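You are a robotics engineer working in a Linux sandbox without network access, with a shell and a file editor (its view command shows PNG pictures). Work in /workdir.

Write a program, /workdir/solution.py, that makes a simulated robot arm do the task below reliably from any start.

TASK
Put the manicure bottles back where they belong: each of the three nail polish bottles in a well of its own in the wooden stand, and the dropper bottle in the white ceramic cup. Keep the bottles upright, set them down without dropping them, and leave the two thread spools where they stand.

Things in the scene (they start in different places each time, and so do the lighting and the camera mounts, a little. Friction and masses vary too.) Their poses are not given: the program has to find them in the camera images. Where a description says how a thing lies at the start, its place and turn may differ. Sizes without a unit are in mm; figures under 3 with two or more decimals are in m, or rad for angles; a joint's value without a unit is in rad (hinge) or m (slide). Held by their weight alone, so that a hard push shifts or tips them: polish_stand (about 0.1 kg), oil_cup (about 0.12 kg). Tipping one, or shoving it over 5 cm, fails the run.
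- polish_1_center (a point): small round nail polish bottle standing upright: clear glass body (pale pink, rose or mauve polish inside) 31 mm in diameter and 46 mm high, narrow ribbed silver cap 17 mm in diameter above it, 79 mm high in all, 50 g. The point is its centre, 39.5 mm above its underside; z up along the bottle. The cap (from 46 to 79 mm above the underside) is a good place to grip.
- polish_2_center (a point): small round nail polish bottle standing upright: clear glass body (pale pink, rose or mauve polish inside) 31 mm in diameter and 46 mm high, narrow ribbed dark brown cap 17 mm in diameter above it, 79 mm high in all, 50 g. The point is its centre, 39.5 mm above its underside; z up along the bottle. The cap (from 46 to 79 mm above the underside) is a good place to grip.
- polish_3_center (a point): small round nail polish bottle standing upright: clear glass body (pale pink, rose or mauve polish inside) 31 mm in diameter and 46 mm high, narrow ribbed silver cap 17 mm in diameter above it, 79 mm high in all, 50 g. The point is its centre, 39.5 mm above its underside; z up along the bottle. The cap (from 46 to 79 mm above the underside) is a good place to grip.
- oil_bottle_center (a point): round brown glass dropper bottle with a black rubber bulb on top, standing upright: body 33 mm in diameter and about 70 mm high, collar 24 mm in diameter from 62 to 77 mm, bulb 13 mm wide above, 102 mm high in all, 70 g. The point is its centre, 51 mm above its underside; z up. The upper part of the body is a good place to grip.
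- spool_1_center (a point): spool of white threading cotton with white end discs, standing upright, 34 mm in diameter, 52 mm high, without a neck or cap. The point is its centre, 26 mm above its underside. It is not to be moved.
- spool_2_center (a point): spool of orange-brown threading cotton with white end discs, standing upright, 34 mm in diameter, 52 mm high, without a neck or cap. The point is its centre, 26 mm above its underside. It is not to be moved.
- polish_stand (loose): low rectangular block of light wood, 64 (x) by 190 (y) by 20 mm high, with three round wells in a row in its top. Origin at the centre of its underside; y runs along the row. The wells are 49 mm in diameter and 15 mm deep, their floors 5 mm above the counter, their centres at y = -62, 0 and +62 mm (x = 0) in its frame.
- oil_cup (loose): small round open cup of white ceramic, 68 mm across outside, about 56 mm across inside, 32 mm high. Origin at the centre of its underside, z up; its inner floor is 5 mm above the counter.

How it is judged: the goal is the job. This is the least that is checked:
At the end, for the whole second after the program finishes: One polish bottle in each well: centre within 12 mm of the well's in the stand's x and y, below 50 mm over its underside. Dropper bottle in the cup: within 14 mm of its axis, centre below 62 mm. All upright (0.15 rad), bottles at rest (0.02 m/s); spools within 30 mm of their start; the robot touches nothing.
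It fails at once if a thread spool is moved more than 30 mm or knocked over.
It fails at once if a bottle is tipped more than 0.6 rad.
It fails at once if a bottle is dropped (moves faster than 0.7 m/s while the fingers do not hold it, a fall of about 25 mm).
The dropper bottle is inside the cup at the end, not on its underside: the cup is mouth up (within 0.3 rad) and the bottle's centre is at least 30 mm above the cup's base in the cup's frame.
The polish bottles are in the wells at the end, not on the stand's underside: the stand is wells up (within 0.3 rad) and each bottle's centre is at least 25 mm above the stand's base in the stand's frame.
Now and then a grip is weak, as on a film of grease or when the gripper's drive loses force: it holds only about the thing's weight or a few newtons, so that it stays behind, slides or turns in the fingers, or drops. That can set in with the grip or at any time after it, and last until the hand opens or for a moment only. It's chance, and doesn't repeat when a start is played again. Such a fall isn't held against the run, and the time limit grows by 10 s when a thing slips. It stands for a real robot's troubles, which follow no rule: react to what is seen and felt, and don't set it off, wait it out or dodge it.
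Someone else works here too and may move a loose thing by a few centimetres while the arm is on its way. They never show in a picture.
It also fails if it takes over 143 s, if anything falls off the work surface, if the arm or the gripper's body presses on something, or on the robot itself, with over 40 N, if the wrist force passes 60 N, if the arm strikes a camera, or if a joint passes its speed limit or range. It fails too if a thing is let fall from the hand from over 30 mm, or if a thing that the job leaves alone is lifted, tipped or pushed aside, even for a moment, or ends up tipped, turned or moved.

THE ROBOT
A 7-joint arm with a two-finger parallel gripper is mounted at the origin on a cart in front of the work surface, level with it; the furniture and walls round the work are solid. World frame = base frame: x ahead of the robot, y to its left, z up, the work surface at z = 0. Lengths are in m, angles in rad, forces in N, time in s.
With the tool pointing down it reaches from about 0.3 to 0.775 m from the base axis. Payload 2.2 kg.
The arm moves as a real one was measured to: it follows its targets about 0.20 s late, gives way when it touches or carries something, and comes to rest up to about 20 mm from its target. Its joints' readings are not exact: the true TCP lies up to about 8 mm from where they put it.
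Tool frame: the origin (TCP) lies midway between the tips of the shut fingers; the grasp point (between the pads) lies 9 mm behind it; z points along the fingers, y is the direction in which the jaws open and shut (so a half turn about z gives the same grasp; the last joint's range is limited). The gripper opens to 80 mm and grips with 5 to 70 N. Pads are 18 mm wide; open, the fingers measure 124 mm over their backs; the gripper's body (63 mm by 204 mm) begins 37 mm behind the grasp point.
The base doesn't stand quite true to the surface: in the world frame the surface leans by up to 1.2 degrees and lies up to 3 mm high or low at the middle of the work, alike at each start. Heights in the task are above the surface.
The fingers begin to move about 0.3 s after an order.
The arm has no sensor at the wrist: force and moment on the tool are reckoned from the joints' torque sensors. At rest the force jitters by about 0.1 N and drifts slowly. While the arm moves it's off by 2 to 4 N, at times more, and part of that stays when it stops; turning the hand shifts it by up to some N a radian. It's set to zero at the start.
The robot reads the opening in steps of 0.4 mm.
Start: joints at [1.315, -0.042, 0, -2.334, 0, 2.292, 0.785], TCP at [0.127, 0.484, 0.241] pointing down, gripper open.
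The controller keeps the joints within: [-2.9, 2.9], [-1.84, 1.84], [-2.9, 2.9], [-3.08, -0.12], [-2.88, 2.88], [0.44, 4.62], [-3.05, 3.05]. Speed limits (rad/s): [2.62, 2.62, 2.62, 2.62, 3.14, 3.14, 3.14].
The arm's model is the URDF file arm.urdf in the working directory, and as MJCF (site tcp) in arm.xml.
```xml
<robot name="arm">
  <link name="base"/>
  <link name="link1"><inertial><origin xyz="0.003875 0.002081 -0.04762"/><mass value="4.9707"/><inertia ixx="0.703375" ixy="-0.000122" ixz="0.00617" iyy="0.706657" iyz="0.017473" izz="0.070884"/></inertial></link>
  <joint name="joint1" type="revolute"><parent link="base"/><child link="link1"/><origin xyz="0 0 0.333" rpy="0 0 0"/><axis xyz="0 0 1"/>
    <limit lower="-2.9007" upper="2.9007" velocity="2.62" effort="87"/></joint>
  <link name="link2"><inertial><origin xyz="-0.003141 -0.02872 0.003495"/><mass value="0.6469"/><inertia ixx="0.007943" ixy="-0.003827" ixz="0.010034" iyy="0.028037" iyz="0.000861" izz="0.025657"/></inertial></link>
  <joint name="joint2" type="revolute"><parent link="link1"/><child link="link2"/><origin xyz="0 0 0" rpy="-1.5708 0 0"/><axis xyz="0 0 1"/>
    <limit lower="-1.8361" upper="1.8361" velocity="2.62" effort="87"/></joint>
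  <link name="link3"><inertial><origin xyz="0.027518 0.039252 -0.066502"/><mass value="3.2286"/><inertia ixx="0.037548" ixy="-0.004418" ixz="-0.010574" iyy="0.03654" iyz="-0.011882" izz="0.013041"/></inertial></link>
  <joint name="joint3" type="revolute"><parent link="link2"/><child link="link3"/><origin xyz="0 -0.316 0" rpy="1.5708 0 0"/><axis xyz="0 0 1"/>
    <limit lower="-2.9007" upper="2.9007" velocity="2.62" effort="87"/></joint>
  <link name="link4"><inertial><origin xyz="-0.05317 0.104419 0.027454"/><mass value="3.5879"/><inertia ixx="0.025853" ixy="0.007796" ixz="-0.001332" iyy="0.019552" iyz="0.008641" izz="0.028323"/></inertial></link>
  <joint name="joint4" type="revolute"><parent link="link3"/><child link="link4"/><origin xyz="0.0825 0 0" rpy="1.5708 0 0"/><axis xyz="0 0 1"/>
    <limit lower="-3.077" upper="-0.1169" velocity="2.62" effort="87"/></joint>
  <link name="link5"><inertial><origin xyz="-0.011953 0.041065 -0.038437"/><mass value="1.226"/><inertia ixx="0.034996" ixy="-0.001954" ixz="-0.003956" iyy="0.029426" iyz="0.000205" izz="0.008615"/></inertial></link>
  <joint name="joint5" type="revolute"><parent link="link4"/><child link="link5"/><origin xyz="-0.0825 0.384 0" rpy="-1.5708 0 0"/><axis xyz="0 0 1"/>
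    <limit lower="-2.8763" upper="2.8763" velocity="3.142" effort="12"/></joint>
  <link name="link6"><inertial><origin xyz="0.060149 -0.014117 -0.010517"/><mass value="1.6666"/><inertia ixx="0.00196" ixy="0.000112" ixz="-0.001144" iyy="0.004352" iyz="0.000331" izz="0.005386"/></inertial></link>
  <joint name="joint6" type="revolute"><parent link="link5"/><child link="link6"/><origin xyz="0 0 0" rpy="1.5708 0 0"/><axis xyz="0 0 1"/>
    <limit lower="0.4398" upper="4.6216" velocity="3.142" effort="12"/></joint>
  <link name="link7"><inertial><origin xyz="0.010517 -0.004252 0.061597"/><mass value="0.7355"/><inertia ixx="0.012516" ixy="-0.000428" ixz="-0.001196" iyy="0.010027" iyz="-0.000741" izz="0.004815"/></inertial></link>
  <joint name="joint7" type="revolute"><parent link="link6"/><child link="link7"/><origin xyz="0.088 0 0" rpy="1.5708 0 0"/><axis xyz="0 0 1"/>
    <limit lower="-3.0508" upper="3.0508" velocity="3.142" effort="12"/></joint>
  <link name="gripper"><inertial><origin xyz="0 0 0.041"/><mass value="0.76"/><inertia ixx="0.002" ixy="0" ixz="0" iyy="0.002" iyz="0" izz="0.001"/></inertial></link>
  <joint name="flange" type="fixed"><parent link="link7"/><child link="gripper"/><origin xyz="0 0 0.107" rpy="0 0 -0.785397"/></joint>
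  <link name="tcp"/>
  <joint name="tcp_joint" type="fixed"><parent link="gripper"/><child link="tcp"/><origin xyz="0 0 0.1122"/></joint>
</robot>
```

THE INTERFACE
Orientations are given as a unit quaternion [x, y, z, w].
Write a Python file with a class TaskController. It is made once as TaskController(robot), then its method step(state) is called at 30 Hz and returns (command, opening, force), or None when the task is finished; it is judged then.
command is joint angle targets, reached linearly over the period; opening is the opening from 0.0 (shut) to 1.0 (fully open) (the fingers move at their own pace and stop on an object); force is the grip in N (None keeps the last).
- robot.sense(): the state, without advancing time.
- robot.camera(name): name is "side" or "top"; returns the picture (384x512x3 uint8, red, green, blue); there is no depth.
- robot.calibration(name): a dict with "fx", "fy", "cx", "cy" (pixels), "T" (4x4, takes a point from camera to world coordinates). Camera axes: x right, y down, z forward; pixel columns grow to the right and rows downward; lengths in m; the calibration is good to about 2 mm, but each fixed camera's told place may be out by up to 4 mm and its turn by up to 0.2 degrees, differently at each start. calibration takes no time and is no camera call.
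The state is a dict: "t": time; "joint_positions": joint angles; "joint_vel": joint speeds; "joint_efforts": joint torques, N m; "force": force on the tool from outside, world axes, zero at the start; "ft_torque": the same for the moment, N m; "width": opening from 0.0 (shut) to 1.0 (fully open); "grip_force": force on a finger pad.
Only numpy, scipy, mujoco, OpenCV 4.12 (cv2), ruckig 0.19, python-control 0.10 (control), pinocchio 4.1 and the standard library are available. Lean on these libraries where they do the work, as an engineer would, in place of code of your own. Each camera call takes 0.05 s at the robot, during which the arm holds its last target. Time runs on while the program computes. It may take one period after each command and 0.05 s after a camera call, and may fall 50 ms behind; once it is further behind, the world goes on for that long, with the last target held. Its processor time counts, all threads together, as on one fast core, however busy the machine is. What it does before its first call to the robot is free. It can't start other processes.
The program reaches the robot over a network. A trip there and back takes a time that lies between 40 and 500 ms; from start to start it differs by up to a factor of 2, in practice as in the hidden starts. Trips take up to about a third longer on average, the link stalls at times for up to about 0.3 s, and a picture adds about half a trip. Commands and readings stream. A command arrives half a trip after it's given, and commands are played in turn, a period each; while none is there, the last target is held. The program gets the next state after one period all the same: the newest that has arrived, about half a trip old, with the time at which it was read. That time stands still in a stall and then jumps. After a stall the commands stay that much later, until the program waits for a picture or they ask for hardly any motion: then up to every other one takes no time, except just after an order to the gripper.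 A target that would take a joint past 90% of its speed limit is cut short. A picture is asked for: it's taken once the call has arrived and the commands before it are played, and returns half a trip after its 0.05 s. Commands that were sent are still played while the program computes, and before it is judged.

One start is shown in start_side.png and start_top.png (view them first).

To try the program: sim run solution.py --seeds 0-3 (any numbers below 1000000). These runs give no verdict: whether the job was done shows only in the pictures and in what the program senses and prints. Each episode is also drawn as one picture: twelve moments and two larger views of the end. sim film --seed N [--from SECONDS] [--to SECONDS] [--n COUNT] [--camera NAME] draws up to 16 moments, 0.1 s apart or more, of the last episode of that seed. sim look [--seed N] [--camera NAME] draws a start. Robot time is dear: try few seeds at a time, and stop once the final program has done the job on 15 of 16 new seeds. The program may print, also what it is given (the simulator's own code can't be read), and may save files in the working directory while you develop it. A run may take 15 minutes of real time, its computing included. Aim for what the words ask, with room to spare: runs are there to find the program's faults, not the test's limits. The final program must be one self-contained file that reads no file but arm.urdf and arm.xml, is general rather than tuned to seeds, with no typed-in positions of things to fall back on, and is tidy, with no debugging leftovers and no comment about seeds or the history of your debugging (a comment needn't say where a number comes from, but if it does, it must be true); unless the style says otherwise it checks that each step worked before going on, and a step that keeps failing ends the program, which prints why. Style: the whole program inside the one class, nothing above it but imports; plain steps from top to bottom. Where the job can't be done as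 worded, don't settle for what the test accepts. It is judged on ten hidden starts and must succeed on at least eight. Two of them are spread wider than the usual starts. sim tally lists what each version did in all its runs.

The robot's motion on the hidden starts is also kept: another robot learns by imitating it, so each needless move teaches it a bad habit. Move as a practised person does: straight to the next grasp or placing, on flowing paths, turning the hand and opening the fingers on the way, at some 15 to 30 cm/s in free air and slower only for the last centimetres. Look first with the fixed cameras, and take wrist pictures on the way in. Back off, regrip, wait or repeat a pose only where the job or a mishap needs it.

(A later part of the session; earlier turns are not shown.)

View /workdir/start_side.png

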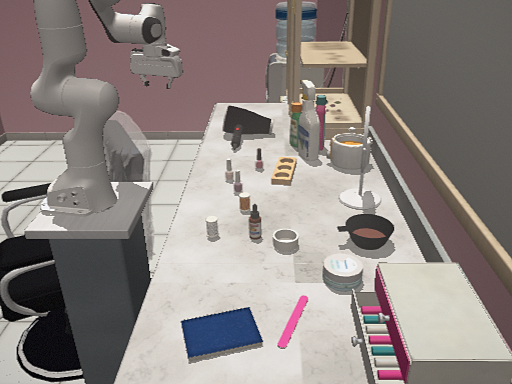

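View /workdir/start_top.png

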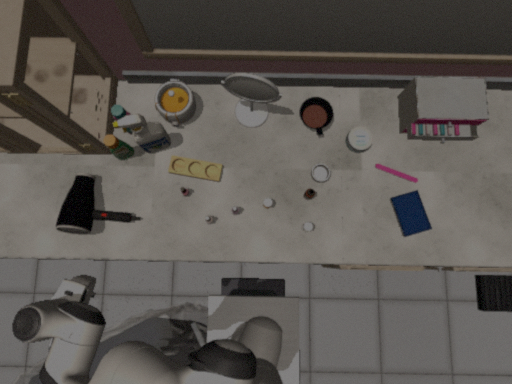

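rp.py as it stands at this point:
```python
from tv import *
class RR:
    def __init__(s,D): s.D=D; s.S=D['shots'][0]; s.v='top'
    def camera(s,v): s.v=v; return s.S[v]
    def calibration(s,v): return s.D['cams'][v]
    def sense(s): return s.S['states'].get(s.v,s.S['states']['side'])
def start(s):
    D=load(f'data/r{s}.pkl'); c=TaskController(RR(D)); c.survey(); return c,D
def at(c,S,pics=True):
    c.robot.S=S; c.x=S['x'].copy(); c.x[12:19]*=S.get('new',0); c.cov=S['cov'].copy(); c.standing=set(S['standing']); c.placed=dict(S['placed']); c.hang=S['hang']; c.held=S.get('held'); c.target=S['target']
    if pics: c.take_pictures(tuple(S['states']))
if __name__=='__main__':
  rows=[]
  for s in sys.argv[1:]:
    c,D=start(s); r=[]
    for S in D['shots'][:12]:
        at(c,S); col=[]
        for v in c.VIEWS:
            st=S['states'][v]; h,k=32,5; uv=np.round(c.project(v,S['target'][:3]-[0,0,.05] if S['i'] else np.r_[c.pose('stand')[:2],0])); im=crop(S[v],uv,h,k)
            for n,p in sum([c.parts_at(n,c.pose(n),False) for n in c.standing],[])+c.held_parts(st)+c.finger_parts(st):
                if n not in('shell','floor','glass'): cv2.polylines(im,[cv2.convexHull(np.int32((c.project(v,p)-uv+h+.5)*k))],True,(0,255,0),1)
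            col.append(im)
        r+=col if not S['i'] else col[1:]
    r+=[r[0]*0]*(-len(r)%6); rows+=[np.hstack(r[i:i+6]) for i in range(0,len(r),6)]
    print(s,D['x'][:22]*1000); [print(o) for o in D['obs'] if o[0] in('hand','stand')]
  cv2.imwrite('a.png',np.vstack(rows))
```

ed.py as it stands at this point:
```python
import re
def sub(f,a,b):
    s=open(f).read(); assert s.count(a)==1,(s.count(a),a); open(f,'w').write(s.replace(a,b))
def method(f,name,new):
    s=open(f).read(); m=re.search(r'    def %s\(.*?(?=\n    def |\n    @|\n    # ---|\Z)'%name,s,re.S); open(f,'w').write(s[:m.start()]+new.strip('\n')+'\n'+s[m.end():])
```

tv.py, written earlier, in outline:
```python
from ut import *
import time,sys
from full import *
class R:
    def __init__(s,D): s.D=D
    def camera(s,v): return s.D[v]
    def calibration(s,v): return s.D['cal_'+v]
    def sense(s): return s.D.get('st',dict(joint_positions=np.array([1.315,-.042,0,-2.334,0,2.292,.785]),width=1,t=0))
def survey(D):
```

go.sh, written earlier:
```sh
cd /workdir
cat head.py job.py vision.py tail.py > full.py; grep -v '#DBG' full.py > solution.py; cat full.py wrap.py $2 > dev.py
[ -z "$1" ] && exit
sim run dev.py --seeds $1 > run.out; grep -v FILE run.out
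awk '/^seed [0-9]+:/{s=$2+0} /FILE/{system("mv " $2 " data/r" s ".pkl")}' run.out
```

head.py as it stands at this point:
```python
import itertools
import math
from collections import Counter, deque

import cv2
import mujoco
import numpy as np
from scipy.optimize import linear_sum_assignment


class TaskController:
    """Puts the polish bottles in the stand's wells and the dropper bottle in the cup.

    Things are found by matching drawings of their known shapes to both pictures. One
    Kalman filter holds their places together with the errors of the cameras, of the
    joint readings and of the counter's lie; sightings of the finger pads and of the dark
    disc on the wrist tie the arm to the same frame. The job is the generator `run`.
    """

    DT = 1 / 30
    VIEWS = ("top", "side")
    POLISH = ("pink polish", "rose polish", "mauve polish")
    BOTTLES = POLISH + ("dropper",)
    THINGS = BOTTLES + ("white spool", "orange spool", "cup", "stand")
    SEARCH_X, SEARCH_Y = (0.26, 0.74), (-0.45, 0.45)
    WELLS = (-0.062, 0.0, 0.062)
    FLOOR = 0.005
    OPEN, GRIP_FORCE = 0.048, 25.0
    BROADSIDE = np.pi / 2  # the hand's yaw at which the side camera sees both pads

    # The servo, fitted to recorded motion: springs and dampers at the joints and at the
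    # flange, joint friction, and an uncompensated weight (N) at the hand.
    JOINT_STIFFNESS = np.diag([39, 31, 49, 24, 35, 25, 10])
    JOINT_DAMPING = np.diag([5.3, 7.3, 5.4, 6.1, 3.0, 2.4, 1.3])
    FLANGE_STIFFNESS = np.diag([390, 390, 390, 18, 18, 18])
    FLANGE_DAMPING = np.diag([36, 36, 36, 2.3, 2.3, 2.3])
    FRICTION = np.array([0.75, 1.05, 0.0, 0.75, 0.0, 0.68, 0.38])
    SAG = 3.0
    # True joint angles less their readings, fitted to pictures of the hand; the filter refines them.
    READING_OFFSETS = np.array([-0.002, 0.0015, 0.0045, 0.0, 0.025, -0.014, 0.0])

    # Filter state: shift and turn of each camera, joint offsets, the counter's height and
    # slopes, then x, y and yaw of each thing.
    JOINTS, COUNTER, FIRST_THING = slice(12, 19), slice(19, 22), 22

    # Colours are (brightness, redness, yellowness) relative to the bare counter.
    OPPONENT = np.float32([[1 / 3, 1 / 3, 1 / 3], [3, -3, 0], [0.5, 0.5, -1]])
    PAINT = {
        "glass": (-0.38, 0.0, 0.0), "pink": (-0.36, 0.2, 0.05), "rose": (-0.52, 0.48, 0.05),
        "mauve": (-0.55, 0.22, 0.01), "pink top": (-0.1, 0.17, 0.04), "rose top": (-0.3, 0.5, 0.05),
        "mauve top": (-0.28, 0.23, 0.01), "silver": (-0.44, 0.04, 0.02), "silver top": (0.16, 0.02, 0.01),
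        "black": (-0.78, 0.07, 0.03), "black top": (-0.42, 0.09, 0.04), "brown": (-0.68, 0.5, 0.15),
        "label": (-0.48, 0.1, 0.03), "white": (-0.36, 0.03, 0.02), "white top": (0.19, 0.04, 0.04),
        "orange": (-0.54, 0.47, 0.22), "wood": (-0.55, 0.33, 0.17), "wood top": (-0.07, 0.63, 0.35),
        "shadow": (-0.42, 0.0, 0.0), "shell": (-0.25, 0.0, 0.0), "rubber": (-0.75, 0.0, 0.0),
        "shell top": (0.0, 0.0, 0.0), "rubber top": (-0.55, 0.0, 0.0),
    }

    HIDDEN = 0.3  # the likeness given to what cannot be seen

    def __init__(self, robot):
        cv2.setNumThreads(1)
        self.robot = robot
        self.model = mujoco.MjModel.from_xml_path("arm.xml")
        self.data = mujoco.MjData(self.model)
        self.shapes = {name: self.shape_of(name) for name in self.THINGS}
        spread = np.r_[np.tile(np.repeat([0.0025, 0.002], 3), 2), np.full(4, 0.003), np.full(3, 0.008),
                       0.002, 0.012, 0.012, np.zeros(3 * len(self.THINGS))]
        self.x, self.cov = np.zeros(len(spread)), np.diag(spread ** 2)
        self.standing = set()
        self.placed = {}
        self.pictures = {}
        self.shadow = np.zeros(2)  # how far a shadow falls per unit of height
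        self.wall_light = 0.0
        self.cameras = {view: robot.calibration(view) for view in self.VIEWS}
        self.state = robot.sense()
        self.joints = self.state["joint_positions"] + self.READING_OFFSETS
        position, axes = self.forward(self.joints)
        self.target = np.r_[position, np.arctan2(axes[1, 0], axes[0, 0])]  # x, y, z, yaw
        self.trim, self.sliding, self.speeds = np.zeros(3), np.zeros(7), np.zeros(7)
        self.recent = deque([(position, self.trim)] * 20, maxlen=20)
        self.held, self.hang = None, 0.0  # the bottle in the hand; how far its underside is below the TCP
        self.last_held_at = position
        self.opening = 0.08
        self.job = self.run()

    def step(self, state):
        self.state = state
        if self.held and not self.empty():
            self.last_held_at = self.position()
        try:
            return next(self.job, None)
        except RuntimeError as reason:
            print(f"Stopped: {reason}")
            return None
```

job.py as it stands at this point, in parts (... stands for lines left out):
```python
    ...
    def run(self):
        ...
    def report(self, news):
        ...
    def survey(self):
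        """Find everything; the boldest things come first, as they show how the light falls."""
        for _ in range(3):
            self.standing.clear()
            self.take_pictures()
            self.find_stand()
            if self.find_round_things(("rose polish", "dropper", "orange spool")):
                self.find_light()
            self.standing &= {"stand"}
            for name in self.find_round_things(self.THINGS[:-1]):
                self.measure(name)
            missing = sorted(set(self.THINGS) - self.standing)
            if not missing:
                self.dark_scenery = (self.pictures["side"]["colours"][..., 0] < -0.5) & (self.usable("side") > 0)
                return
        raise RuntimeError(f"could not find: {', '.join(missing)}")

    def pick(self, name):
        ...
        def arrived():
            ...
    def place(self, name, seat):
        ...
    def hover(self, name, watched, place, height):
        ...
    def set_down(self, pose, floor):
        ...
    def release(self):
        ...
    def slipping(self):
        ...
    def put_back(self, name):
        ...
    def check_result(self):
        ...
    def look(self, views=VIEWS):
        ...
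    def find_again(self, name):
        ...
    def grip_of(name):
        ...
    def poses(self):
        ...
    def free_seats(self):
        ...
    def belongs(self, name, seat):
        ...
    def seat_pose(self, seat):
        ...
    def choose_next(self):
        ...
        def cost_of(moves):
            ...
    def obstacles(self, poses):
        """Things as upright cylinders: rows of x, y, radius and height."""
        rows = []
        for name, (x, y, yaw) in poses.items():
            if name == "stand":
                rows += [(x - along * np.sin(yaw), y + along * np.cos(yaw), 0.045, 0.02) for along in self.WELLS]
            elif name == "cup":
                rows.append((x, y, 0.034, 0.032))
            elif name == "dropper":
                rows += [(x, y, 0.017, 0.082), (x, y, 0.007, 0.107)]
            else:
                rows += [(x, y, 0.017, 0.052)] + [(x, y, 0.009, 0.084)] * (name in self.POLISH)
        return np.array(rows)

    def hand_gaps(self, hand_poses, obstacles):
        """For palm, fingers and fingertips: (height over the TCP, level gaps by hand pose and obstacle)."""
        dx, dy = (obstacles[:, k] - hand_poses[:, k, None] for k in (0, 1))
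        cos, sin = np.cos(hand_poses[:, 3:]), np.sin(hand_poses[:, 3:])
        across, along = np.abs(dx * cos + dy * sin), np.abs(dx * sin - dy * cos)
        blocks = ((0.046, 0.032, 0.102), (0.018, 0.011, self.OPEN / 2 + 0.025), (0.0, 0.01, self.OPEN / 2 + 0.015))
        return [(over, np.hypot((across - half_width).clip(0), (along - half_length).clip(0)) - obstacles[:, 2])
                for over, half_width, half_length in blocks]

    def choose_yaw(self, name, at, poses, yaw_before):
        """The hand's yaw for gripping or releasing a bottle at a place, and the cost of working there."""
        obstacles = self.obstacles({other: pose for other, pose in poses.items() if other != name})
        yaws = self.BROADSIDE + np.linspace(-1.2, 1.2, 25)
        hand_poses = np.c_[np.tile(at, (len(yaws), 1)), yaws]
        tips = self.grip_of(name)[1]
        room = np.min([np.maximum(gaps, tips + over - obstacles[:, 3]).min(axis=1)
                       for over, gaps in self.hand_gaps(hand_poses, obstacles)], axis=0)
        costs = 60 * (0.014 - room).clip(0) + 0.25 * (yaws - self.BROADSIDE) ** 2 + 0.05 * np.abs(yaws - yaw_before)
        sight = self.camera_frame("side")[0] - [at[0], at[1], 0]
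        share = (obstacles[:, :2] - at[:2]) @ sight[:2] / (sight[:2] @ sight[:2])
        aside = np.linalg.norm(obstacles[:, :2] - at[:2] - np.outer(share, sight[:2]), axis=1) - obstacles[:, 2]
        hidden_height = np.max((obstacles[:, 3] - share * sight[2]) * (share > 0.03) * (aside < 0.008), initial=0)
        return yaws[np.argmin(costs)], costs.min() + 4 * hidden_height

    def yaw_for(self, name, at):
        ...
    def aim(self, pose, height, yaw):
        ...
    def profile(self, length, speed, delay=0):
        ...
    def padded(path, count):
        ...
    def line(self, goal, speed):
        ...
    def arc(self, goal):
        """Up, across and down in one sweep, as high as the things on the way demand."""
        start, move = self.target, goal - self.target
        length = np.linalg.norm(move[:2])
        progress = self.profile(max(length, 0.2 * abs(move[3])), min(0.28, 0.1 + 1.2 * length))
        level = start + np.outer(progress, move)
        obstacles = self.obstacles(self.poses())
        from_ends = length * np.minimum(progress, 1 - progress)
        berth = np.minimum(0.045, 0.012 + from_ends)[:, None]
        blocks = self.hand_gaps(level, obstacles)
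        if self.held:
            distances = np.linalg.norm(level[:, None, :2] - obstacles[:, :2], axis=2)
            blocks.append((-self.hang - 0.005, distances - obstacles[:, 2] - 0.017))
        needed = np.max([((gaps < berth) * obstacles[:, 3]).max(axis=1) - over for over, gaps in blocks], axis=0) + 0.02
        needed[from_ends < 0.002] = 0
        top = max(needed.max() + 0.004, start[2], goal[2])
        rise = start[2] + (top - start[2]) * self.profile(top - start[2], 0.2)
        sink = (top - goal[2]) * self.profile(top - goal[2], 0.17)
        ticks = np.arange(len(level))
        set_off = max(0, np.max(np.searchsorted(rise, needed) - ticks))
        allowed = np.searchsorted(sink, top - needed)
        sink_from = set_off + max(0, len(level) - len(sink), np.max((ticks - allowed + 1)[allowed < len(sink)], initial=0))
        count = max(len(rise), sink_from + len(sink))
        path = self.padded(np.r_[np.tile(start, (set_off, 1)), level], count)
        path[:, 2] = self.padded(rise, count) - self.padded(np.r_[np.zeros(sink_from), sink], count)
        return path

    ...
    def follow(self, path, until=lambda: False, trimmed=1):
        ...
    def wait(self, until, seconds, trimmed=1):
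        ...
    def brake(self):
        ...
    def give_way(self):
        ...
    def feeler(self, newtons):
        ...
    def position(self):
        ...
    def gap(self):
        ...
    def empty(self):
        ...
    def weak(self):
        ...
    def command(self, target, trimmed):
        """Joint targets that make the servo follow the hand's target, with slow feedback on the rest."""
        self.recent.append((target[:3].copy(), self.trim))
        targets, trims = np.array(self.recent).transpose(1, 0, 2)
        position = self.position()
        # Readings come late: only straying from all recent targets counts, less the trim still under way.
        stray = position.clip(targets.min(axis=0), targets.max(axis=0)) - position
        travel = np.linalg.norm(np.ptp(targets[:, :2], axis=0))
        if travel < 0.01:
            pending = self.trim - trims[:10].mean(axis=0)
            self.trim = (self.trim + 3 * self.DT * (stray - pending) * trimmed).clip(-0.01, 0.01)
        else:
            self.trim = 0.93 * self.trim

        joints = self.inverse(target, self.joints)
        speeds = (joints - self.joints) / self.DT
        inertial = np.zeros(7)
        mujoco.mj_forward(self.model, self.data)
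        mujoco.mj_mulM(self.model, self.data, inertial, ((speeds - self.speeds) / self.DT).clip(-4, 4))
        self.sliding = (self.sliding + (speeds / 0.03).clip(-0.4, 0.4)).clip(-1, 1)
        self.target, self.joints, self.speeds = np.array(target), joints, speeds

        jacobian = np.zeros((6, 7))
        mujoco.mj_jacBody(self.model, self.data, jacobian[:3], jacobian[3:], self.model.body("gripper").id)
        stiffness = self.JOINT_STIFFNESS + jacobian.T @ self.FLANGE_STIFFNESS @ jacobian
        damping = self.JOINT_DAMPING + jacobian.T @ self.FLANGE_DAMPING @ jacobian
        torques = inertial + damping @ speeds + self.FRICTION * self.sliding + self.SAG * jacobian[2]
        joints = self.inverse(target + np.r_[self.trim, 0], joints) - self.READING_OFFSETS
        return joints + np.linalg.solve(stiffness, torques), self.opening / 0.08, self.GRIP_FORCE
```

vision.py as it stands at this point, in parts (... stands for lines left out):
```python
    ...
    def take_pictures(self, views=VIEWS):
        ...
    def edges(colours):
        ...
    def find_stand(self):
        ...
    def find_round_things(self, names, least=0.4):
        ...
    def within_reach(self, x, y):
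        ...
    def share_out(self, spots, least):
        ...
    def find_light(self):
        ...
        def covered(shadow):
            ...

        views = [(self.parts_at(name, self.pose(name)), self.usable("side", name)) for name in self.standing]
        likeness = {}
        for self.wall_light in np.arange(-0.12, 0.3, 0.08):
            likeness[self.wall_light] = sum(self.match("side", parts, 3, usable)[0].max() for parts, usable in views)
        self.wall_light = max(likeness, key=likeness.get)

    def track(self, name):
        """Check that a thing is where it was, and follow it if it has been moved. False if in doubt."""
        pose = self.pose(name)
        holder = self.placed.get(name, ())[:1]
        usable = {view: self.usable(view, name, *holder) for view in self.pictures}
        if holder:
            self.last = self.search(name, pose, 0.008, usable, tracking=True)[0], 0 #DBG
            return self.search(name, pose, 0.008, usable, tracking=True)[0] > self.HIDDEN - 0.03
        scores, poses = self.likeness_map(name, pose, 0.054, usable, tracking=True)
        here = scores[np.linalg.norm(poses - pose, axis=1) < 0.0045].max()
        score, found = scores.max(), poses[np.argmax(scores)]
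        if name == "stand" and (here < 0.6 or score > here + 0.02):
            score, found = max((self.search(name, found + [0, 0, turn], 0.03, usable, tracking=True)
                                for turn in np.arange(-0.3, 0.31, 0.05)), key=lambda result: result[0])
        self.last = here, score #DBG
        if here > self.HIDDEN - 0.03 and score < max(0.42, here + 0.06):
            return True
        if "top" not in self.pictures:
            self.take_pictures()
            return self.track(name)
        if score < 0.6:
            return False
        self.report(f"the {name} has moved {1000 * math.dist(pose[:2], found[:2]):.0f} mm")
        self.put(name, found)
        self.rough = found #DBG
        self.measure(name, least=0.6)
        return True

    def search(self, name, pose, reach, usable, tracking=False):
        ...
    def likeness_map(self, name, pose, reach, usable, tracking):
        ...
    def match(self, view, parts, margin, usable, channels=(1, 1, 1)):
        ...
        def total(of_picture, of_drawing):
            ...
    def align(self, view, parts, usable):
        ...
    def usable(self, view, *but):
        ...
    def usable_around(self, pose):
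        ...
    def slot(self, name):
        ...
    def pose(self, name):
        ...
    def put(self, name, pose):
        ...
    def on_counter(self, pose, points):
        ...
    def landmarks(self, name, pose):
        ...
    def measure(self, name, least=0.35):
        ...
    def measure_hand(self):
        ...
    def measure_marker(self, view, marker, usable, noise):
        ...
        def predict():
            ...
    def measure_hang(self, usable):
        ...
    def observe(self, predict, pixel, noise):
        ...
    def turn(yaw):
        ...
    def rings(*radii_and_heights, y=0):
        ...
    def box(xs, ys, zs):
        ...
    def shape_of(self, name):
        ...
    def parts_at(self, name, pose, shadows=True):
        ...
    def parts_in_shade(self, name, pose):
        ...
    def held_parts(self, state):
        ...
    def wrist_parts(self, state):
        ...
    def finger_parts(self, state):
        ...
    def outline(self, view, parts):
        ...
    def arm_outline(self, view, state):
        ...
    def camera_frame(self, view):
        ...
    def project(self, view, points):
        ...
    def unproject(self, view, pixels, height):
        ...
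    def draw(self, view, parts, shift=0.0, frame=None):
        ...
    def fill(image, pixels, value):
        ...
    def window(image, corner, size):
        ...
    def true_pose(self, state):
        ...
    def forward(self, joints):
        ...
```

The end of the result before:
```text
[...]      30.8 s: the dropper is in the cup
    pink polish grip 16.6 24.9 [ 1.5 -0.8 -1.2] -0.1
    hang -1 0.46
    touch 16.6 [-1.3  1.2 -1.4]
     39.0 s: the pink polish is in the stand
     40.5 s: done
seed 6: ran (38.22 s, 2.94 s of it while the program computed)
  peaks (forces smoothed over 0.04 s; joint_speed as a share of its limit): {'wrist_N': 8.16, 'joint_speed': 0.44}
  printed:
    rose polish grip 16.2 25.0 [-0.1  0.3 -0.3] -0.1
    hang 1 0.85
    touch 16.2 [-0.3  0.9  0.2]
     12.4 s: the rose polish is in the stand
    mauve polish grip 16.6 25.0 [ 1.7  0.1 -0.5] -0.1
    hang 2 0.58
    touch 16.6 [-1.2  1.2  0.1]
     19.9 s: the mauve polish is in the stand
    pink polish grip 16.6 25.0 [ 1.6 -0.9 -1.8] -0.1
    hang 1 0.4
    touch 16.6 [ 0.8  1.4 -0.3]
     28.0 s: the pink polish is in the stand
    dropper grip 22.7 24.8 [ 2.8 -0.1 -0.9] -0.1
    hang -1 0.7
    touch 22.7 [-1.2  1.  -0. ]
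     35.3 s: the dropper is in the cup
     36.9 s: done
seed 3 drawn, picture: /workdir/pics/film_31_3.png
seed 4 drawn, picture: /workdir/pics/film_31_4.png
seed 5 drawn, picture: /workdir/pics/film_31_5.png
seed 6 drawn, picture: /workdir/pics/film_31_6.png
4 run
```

```bash
cd /workdir; python - <<'E'
from rp import *
for s in ('dry',3,5):
    L=load(f'data/r{s}.pkl')['log'][:-1]; C=np.array([l[1][0] for l in L]); d=np.abs(np.diff(C,axis=0))*30; i=d.max(1).argmax(); print(s,i,d[i]); 
    if s=='dry': print(np.array([l[2] for l in L[i-3:i+4]]))
c,D=start(4); print(c.poses()); S=D['shots'][1]; S0=D['shots'][0]
im=[]
for s_ in (S0,S):
  for v,uv in(('top',(150,165)),('side',(275,125))):
    pts=[c.project(v,np.array([x,y,0])) for x in np.arange(.3,.85,.05) for y in np.arange(.1,.55,.05)]
    im.append(crop(s_[v],uv,75,6,pts,1.4 if v=='top' else 1.2))
cv2.imwrite('a.png',np.vstack([np.hstack(im[:2]),np.hstack(im[2:])]))
P=[]
for s in range(16):
    c=survey(load(f'data/s{s}.pkl')); P+=[c.pose(n)[:2] for n in c.BOTTLES]+[c.seat_pose(x)[:2] for x in c.free_seats()]
P=np.array(P); np.save('data/P.npy',P); print(P.min(0),P.max(0)); print(P[(P[:,1]>.2)&(P[:,0]>.45)|(P[:,0]>.63)].round(3).tolist())
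E
```

View /workdir/a.png

```text
dry 0 [2.8212 4.8786 0.3775 4.4539 2.8078 2.2862 4.4393]
[]
3 0 [2.8621 5.5356 0.3622 5.3805 2.8058 3.3361 4.4923]
5 0 [2.825  5.5219 0.3784 5.3616 2.7975 3.3237 4.439 ]
{'dropper': array([ 0.4778, -0.2214,  0.    ]), 'stand': array([0.6771, 0.0488, 0.1224]), 'orange spool': array([0.5003, 0.2328, 0.    ]), 'cup': array([ 0.6075, -0.1544,  0.    ]), 'white spool': array([ 0.4166, -0.1617,  0.    ]), 'mauve polish': array([0.5368, 0.0466, 0.    ]), 'rose polish': array([ 0.5217, -0.1675,  0.    ]), 'pink polish': array([0.5662, 0.4091, 0.    ])}
[ 0.3333 -0.4098] [0.7113 0.4091]
[[0.542, 0.39], [0.619, 0.242], [0.533, 0.219], [0.685, -0.124], [0.684, -0.062], [0.683, 0.0], [0.489, 0.29], [0.644, 0.119], [0.663, 0.178], [0.566, 0.409], [0.685, -0.013], [0.677, 0.049], [0.67, 0.11], [0.635, -0.114], [0.535, 0.203], [0.525, 0.264], [0.515, 0.326], [0.641, -0.269], [0.645, -0.207], [0.648, -0.146], [0.65, 0.203], [0.637, -0.226], [0.65, -0.165], [0.499, 0.27], [0.461, 0.212], [0.637, 0.219], [0.678, -0.212], [0.685, -0.15], [0.692, -0.089], [0.512, 0.229], [0.61, 0.228], [0.553, 0.269], [0.694, -0.111], [0.68, -0.051], [0.666, 0.009], [0.474, 0.224], [0.644, 0.123], [0.55, 0.284], [0.7, 0.115], [0.677, 0.172], [0.653, 0.23], [0.688, 0.064], [0.7, 0.125], [0.711, 0.186]]
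```

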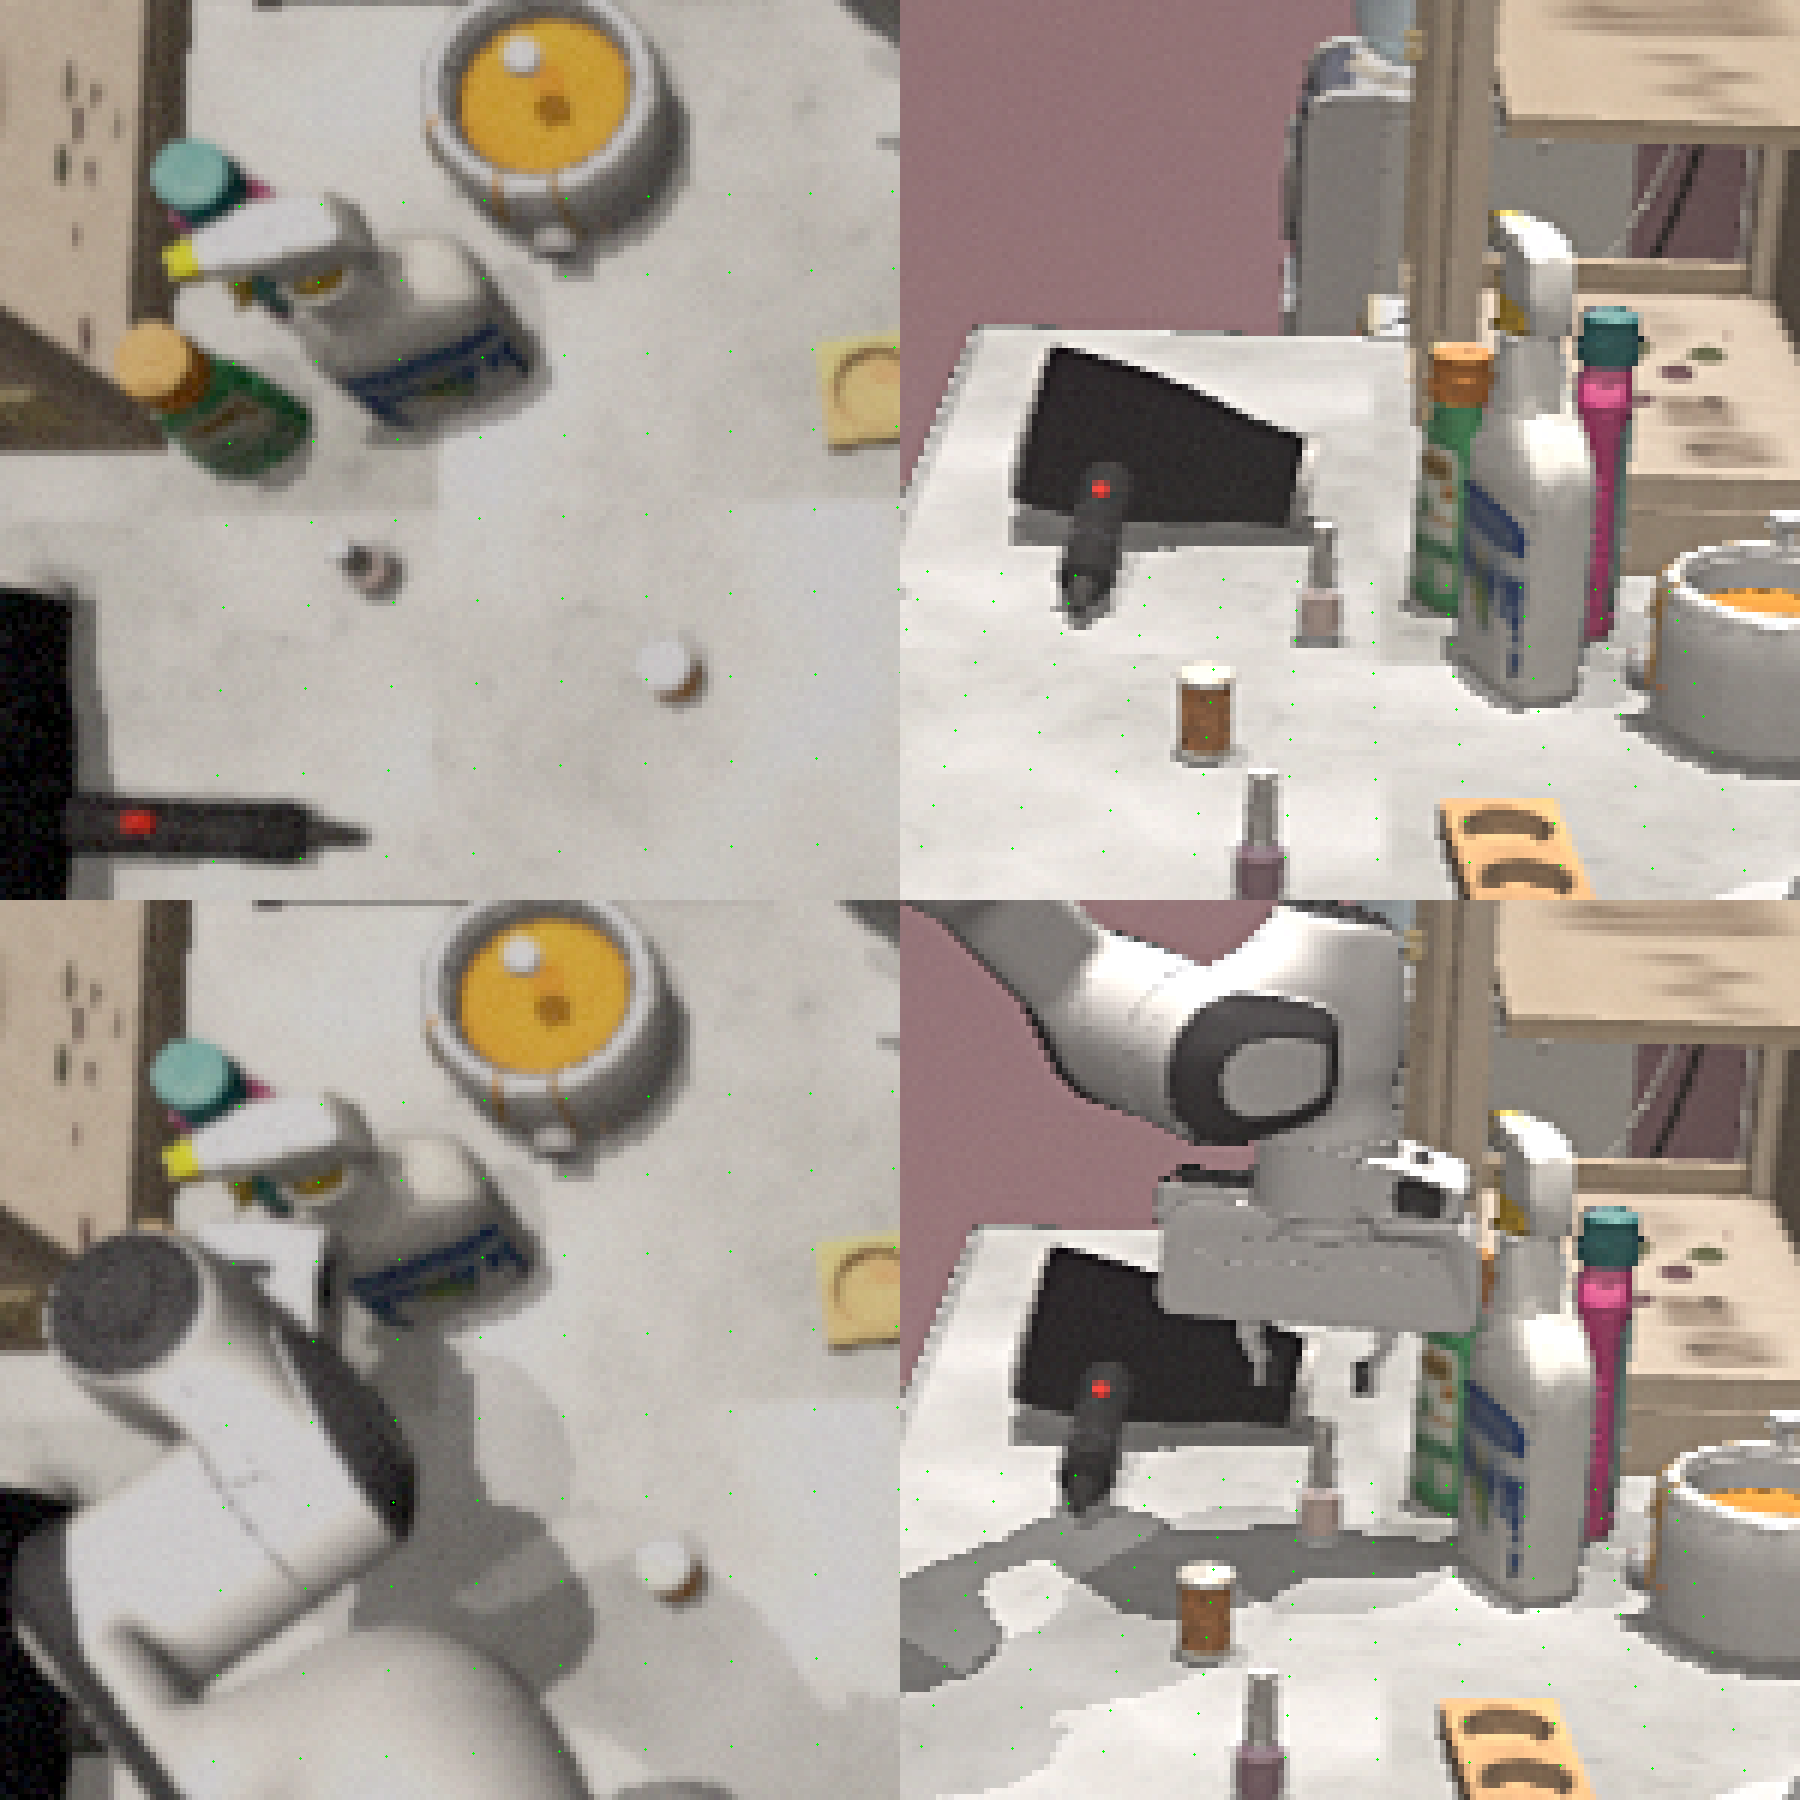

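```bash
cd /workdir; python - <<'E'
from ed import *
sub('head.py','(0.26, 0.74), (-0.45, 0.45)','(0.26, 0.76), (-0.5, 0.5)')
sub('head.py','''        self.joints = self.state["joint_positions"] + self.READING_OFFSETS
        position, axes = self.forward(self.joints)
''','''        joints = self.state["joint_positions"] + self.READING_OFFSETS
        position, axes = self.forward(joints)
''')
sub('head.py','''# x, y, z, yaw
''','''# x, y, z, yaw
        self.joints = self.inverse(self.target, joints)
        self.start_tilt = joints - self.joints
''')
sub('head.py','        self.pictures = {}\n','        self.pictures = {}\n        self.clutter = np.zeros((0, 4))\n        self.dark_scenery = None\n')
f='job.py'
sub(f,'''        joints = self.inverse(target + np.r_[self.trim, 0], joints) - self''','''        self.start_tilt *= 0.9
        joints = self.inverse(target + np.r_[self.trim, 0], joints) + self.start_tilt - self''')
sub(f,'''            if not missing:
''','''            if not missing:
                self.find_clutter()
''')
sub(f,'''        return np.array(rows)''','''        return np.r_[rows, self.clutter]''')
sub(f,'"""Things as upright cylinders','"""Things, then clutter, as upright cylinders')
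sub(f,'For palm, fingers and fingertips','For wrist, palm, fingers and fingertips')
sub(f,'''blocks = ((0.046, 0.032, 0.102), (0.018''','''blocks = ((0.1, 0.06, 0.07), (0.046, 0.032, 0.102),
                  (0.018''')
sub(f,'''        yaws = self.BROADSIDE + np.linspace(-1.2, 1.2, 25)
''','''        obstacles = obstacles[np.linalg.norm(obstacles[:, :2] - at[:2], axis=1) < 0.2]
        yaws = self.BROADSIDE + np.linspace(-1.6, 1.6, 33)
        yaws = yaws[np.abs(math.atan2(at[1], at[0]) + np.pi / 4 - yaws) < 2.8]  # the last joint's range
''')
sub(f,'obstacles[:, 3]).min(axis=1)','obstacles[:, 3]).min(axis=1, initial=1)')
sub(f,'0.25 * (yaws - self.BROADSIDE) ** 2','0.15 * (yaws - self.BROADSIDE) ** 2')
sub(f,'''        berth = np.minimum(0.045, 0.012 + from_ends)[:, None]
''','''        may_move = np.arange(len(obstacles)) < len(obstacles) - len(self.clutter)
        berth = 0.01 + np.outer(np.minimum(0.035, from_ends), may_move)
''')
f='vision.py'
sub(f,'''    def track(''','''    def find_clutter(self):
        """Map whatever else stands about: columns that hide the counter from both cameras."""
        grid = np.stack(np.meshgrid(np.arange(self.SEARCH_X[0] + 0.04, self.SEARCH_X[1] + 0.14, 0.012),
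                                    np.arange(self.SEARCH_Y[0] - 0.1, self.SEARCH_Y[1] + 0.1, 0.012),
                                    np.arange(0.005, 0.32, 0.01), indexing="ij"), axis=-1)
        solid = True
        for view, picture in self.pictures.items():
            colours = picture["colours"]
            busy = (np.abs(colours).max(axis=2) > 0.2) | (np.linalg.norm(picture["edges"], axis=2) > 0.7)
            if view == "top":
                known = self.outline(view, [part for name in self.standing for part in self.parts_at(name, self.pose(name))])
                busy &= cv2.dilate(known | picture["arm"], np.ones((7, 7))) == 0
            busy = cv2.morphologyEx(np.uint8(busy), cv2.MORPH_CLOSE, cv2.getStructuringElement(cv2.MORPH_ELLIPSE, (11, 11)))
            u, v = np.moveaxis(np.clip(self.project(view, grid) + 0.5, 0, [511, 383]).astype(int), -1, 0)
            solid = solid & (busy[v, u] > 0)
        heights = 0.01 * np.cumprod(solid, axis=2).sum(axis=2)
        tall = heights > 0.025
        self.clutter = np.c_[grid[tall][:, 0, :2], np.full(tall.sum(), 0.007), heights[tall]]

    def track(''')
E
bash go.sh; cat > tc.py <<'E'
from tv import *
from multiprocessing import Pool
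def job(s):
    c=survey(load(f'data/s{s}.pkl')); im=np.full((360,640,3),255,np.uint8); px=lambda p:(int(320-p[1]*500),int((.93-p[0])*500))
    for x,y,r,h in c.obstacles(c.poses()): cv2.circle(im,px((x,y)),int(r*500),(0,0,255) if h>.13 else (0,160,255) if h>.085 else (170,170,170),-1)
    t=time.process_time(); o=[]
    while len(c.placed)<4:
        n,seat=c.choose_next()
        for k,p in enumerate((c.pose(n),c.seat_pose(seat))):
            y,cost=c.choose_yaw(n,p,c.poses(),c.target[3]); B=np.array([[1,1,0],[1,-1,0],[-1,-1,0],[-1,1,0]])*[.032,.102,0]@c.turn(y).T+p; cv2.polylines(im,[np.int32([px(b) for b in B])],True,(255,0,0) if k else (0,150,0))
            g=c.aim(p,c.grip_of(n)[0]+.022,y); A=c.arc(g); o.append('%.1f/%.1f/%d'%(y-1.57,cost,A[:,2].max()*1000)); c.target=c.aim(p,.058,y); c.joints=c.inverse(g,c.joints)
            if k==0: c.held=n; c.hang=.058; c.standing.remove(n)
        c.placed[n]=seat; c.standing.add(n); c.held=None
    print(s,len(c.clutter),'%.2f'%(time.process_time()-t),*o,flush=True); return cv2.putText(im,str(s),(5,350),0,.7,(0,0,0))
I=Pool(4).map(job,[0,2,3,4,5,7,9,10,11,13,14,15]); cv2.imwrite('a.png',np.vstack([np.hstack(I[i:i+3]) for i in range(0,12,3)]))
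E
OMP_NUM_THREADS=1 python tc.py
```

View /workdir/a.png

```text
3 1064 0.16 -0.2/0.0/239 -0.2/0.0/131 -0.2/0.0/131 -0.2/0.0/123 -0.2/0.0/131 -0.2/0.0/193 0.1/0.0/131 0.1/0.0/194
4 1069 0.32 -0.2/1.3/344 -0.2/0.0/343 -0.2/0.0/108 -0.2/0.0/166 -0.2/0.0/131 -0.2/0.0/171 -0.5/0.1/131 -0.2/0.0/193
0 1090 0.30 -1.5/0.4/344 -0.6/0.1/244 -0.2/0.0/131 -0.2/0.0/171 -0.2/0.0/108 -0.2/0.0/171 -0.2/0.0/108 -0.2/0.0/107
2 1205 0.26 -0.2/0.1/298 -0.2/0.0/138 -0.2/0.0/108 -0.2/0.0/170 -0.2/0.0/108 -0.2/0.0/107 -0.2/0.0/131 -0.2/0.0/126
5 1084 0.27 -0.2/0.0/239 -0.2/0.0/194 -0.2/0.0/131 -0.2/0.0/193 -0.2/0.1/131 -0.2/0.0/138 -0.2/0.0/131 -0.2/0.0/107
10 929 0.23 -0.2/0.0/239 -0.2/0.0/171 -0.2/0.0/108 -0.2/0.0/170 -0.2/0.0/131 -0.2/0.0/139 -0.2/0.0/131 -0.2/0.0/171
7 1149 0.35 0.3/0.0/239 0.5/0.0/193 0.2/0.1/131 -0.2/0.0/120 -0.2/0.0/131 0.7/0.3/171 0.2/0.0/108 0.2/0.5/170
9 1101 0.35 -0.2/0.0/239 -0.1/0.0/107 -0.6/0.1/108 0.5/0.7/171 0.2/0.0/131 -0.3/0.0/121 -0.2/0.0/131 -0.2/1.3/248
13 1204 0.27 -0.2/0.0/244 -0.2/0.0/171 -0.2/0.0/131 -0.2/0.0/171 -0.2/0.0/131 -0.2/0.1/171 -0.2/0.0/108 0.1/0.2/171
14 1002 0.33 -0.2/0.0/239 -0.2/0.0/107 -0.2/0.0/131 -0.2/0.0/138 -0.2/0.0/131 -0.2/0.0/193 -0.2/0.0/108 -0.2/0.0/171
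15 986 0.29 -0.2/0.0/239 -0.4/0.0/107 -0.2/0.0/131 -0.2/0.0/131 -0.2/0.0/131 -0.2/0.0/125 -0.2/0.0/131 -0.2/0.0/193
11 1397 0.34 -0.2/0.0/239 -0.2/0.0/193 -0.2/0.0/131 -0.2/1.3/298 -0.2/0.0/296 -0.2/0.0/171 -0.2/0.0/108 -0.2/0.0/171
```

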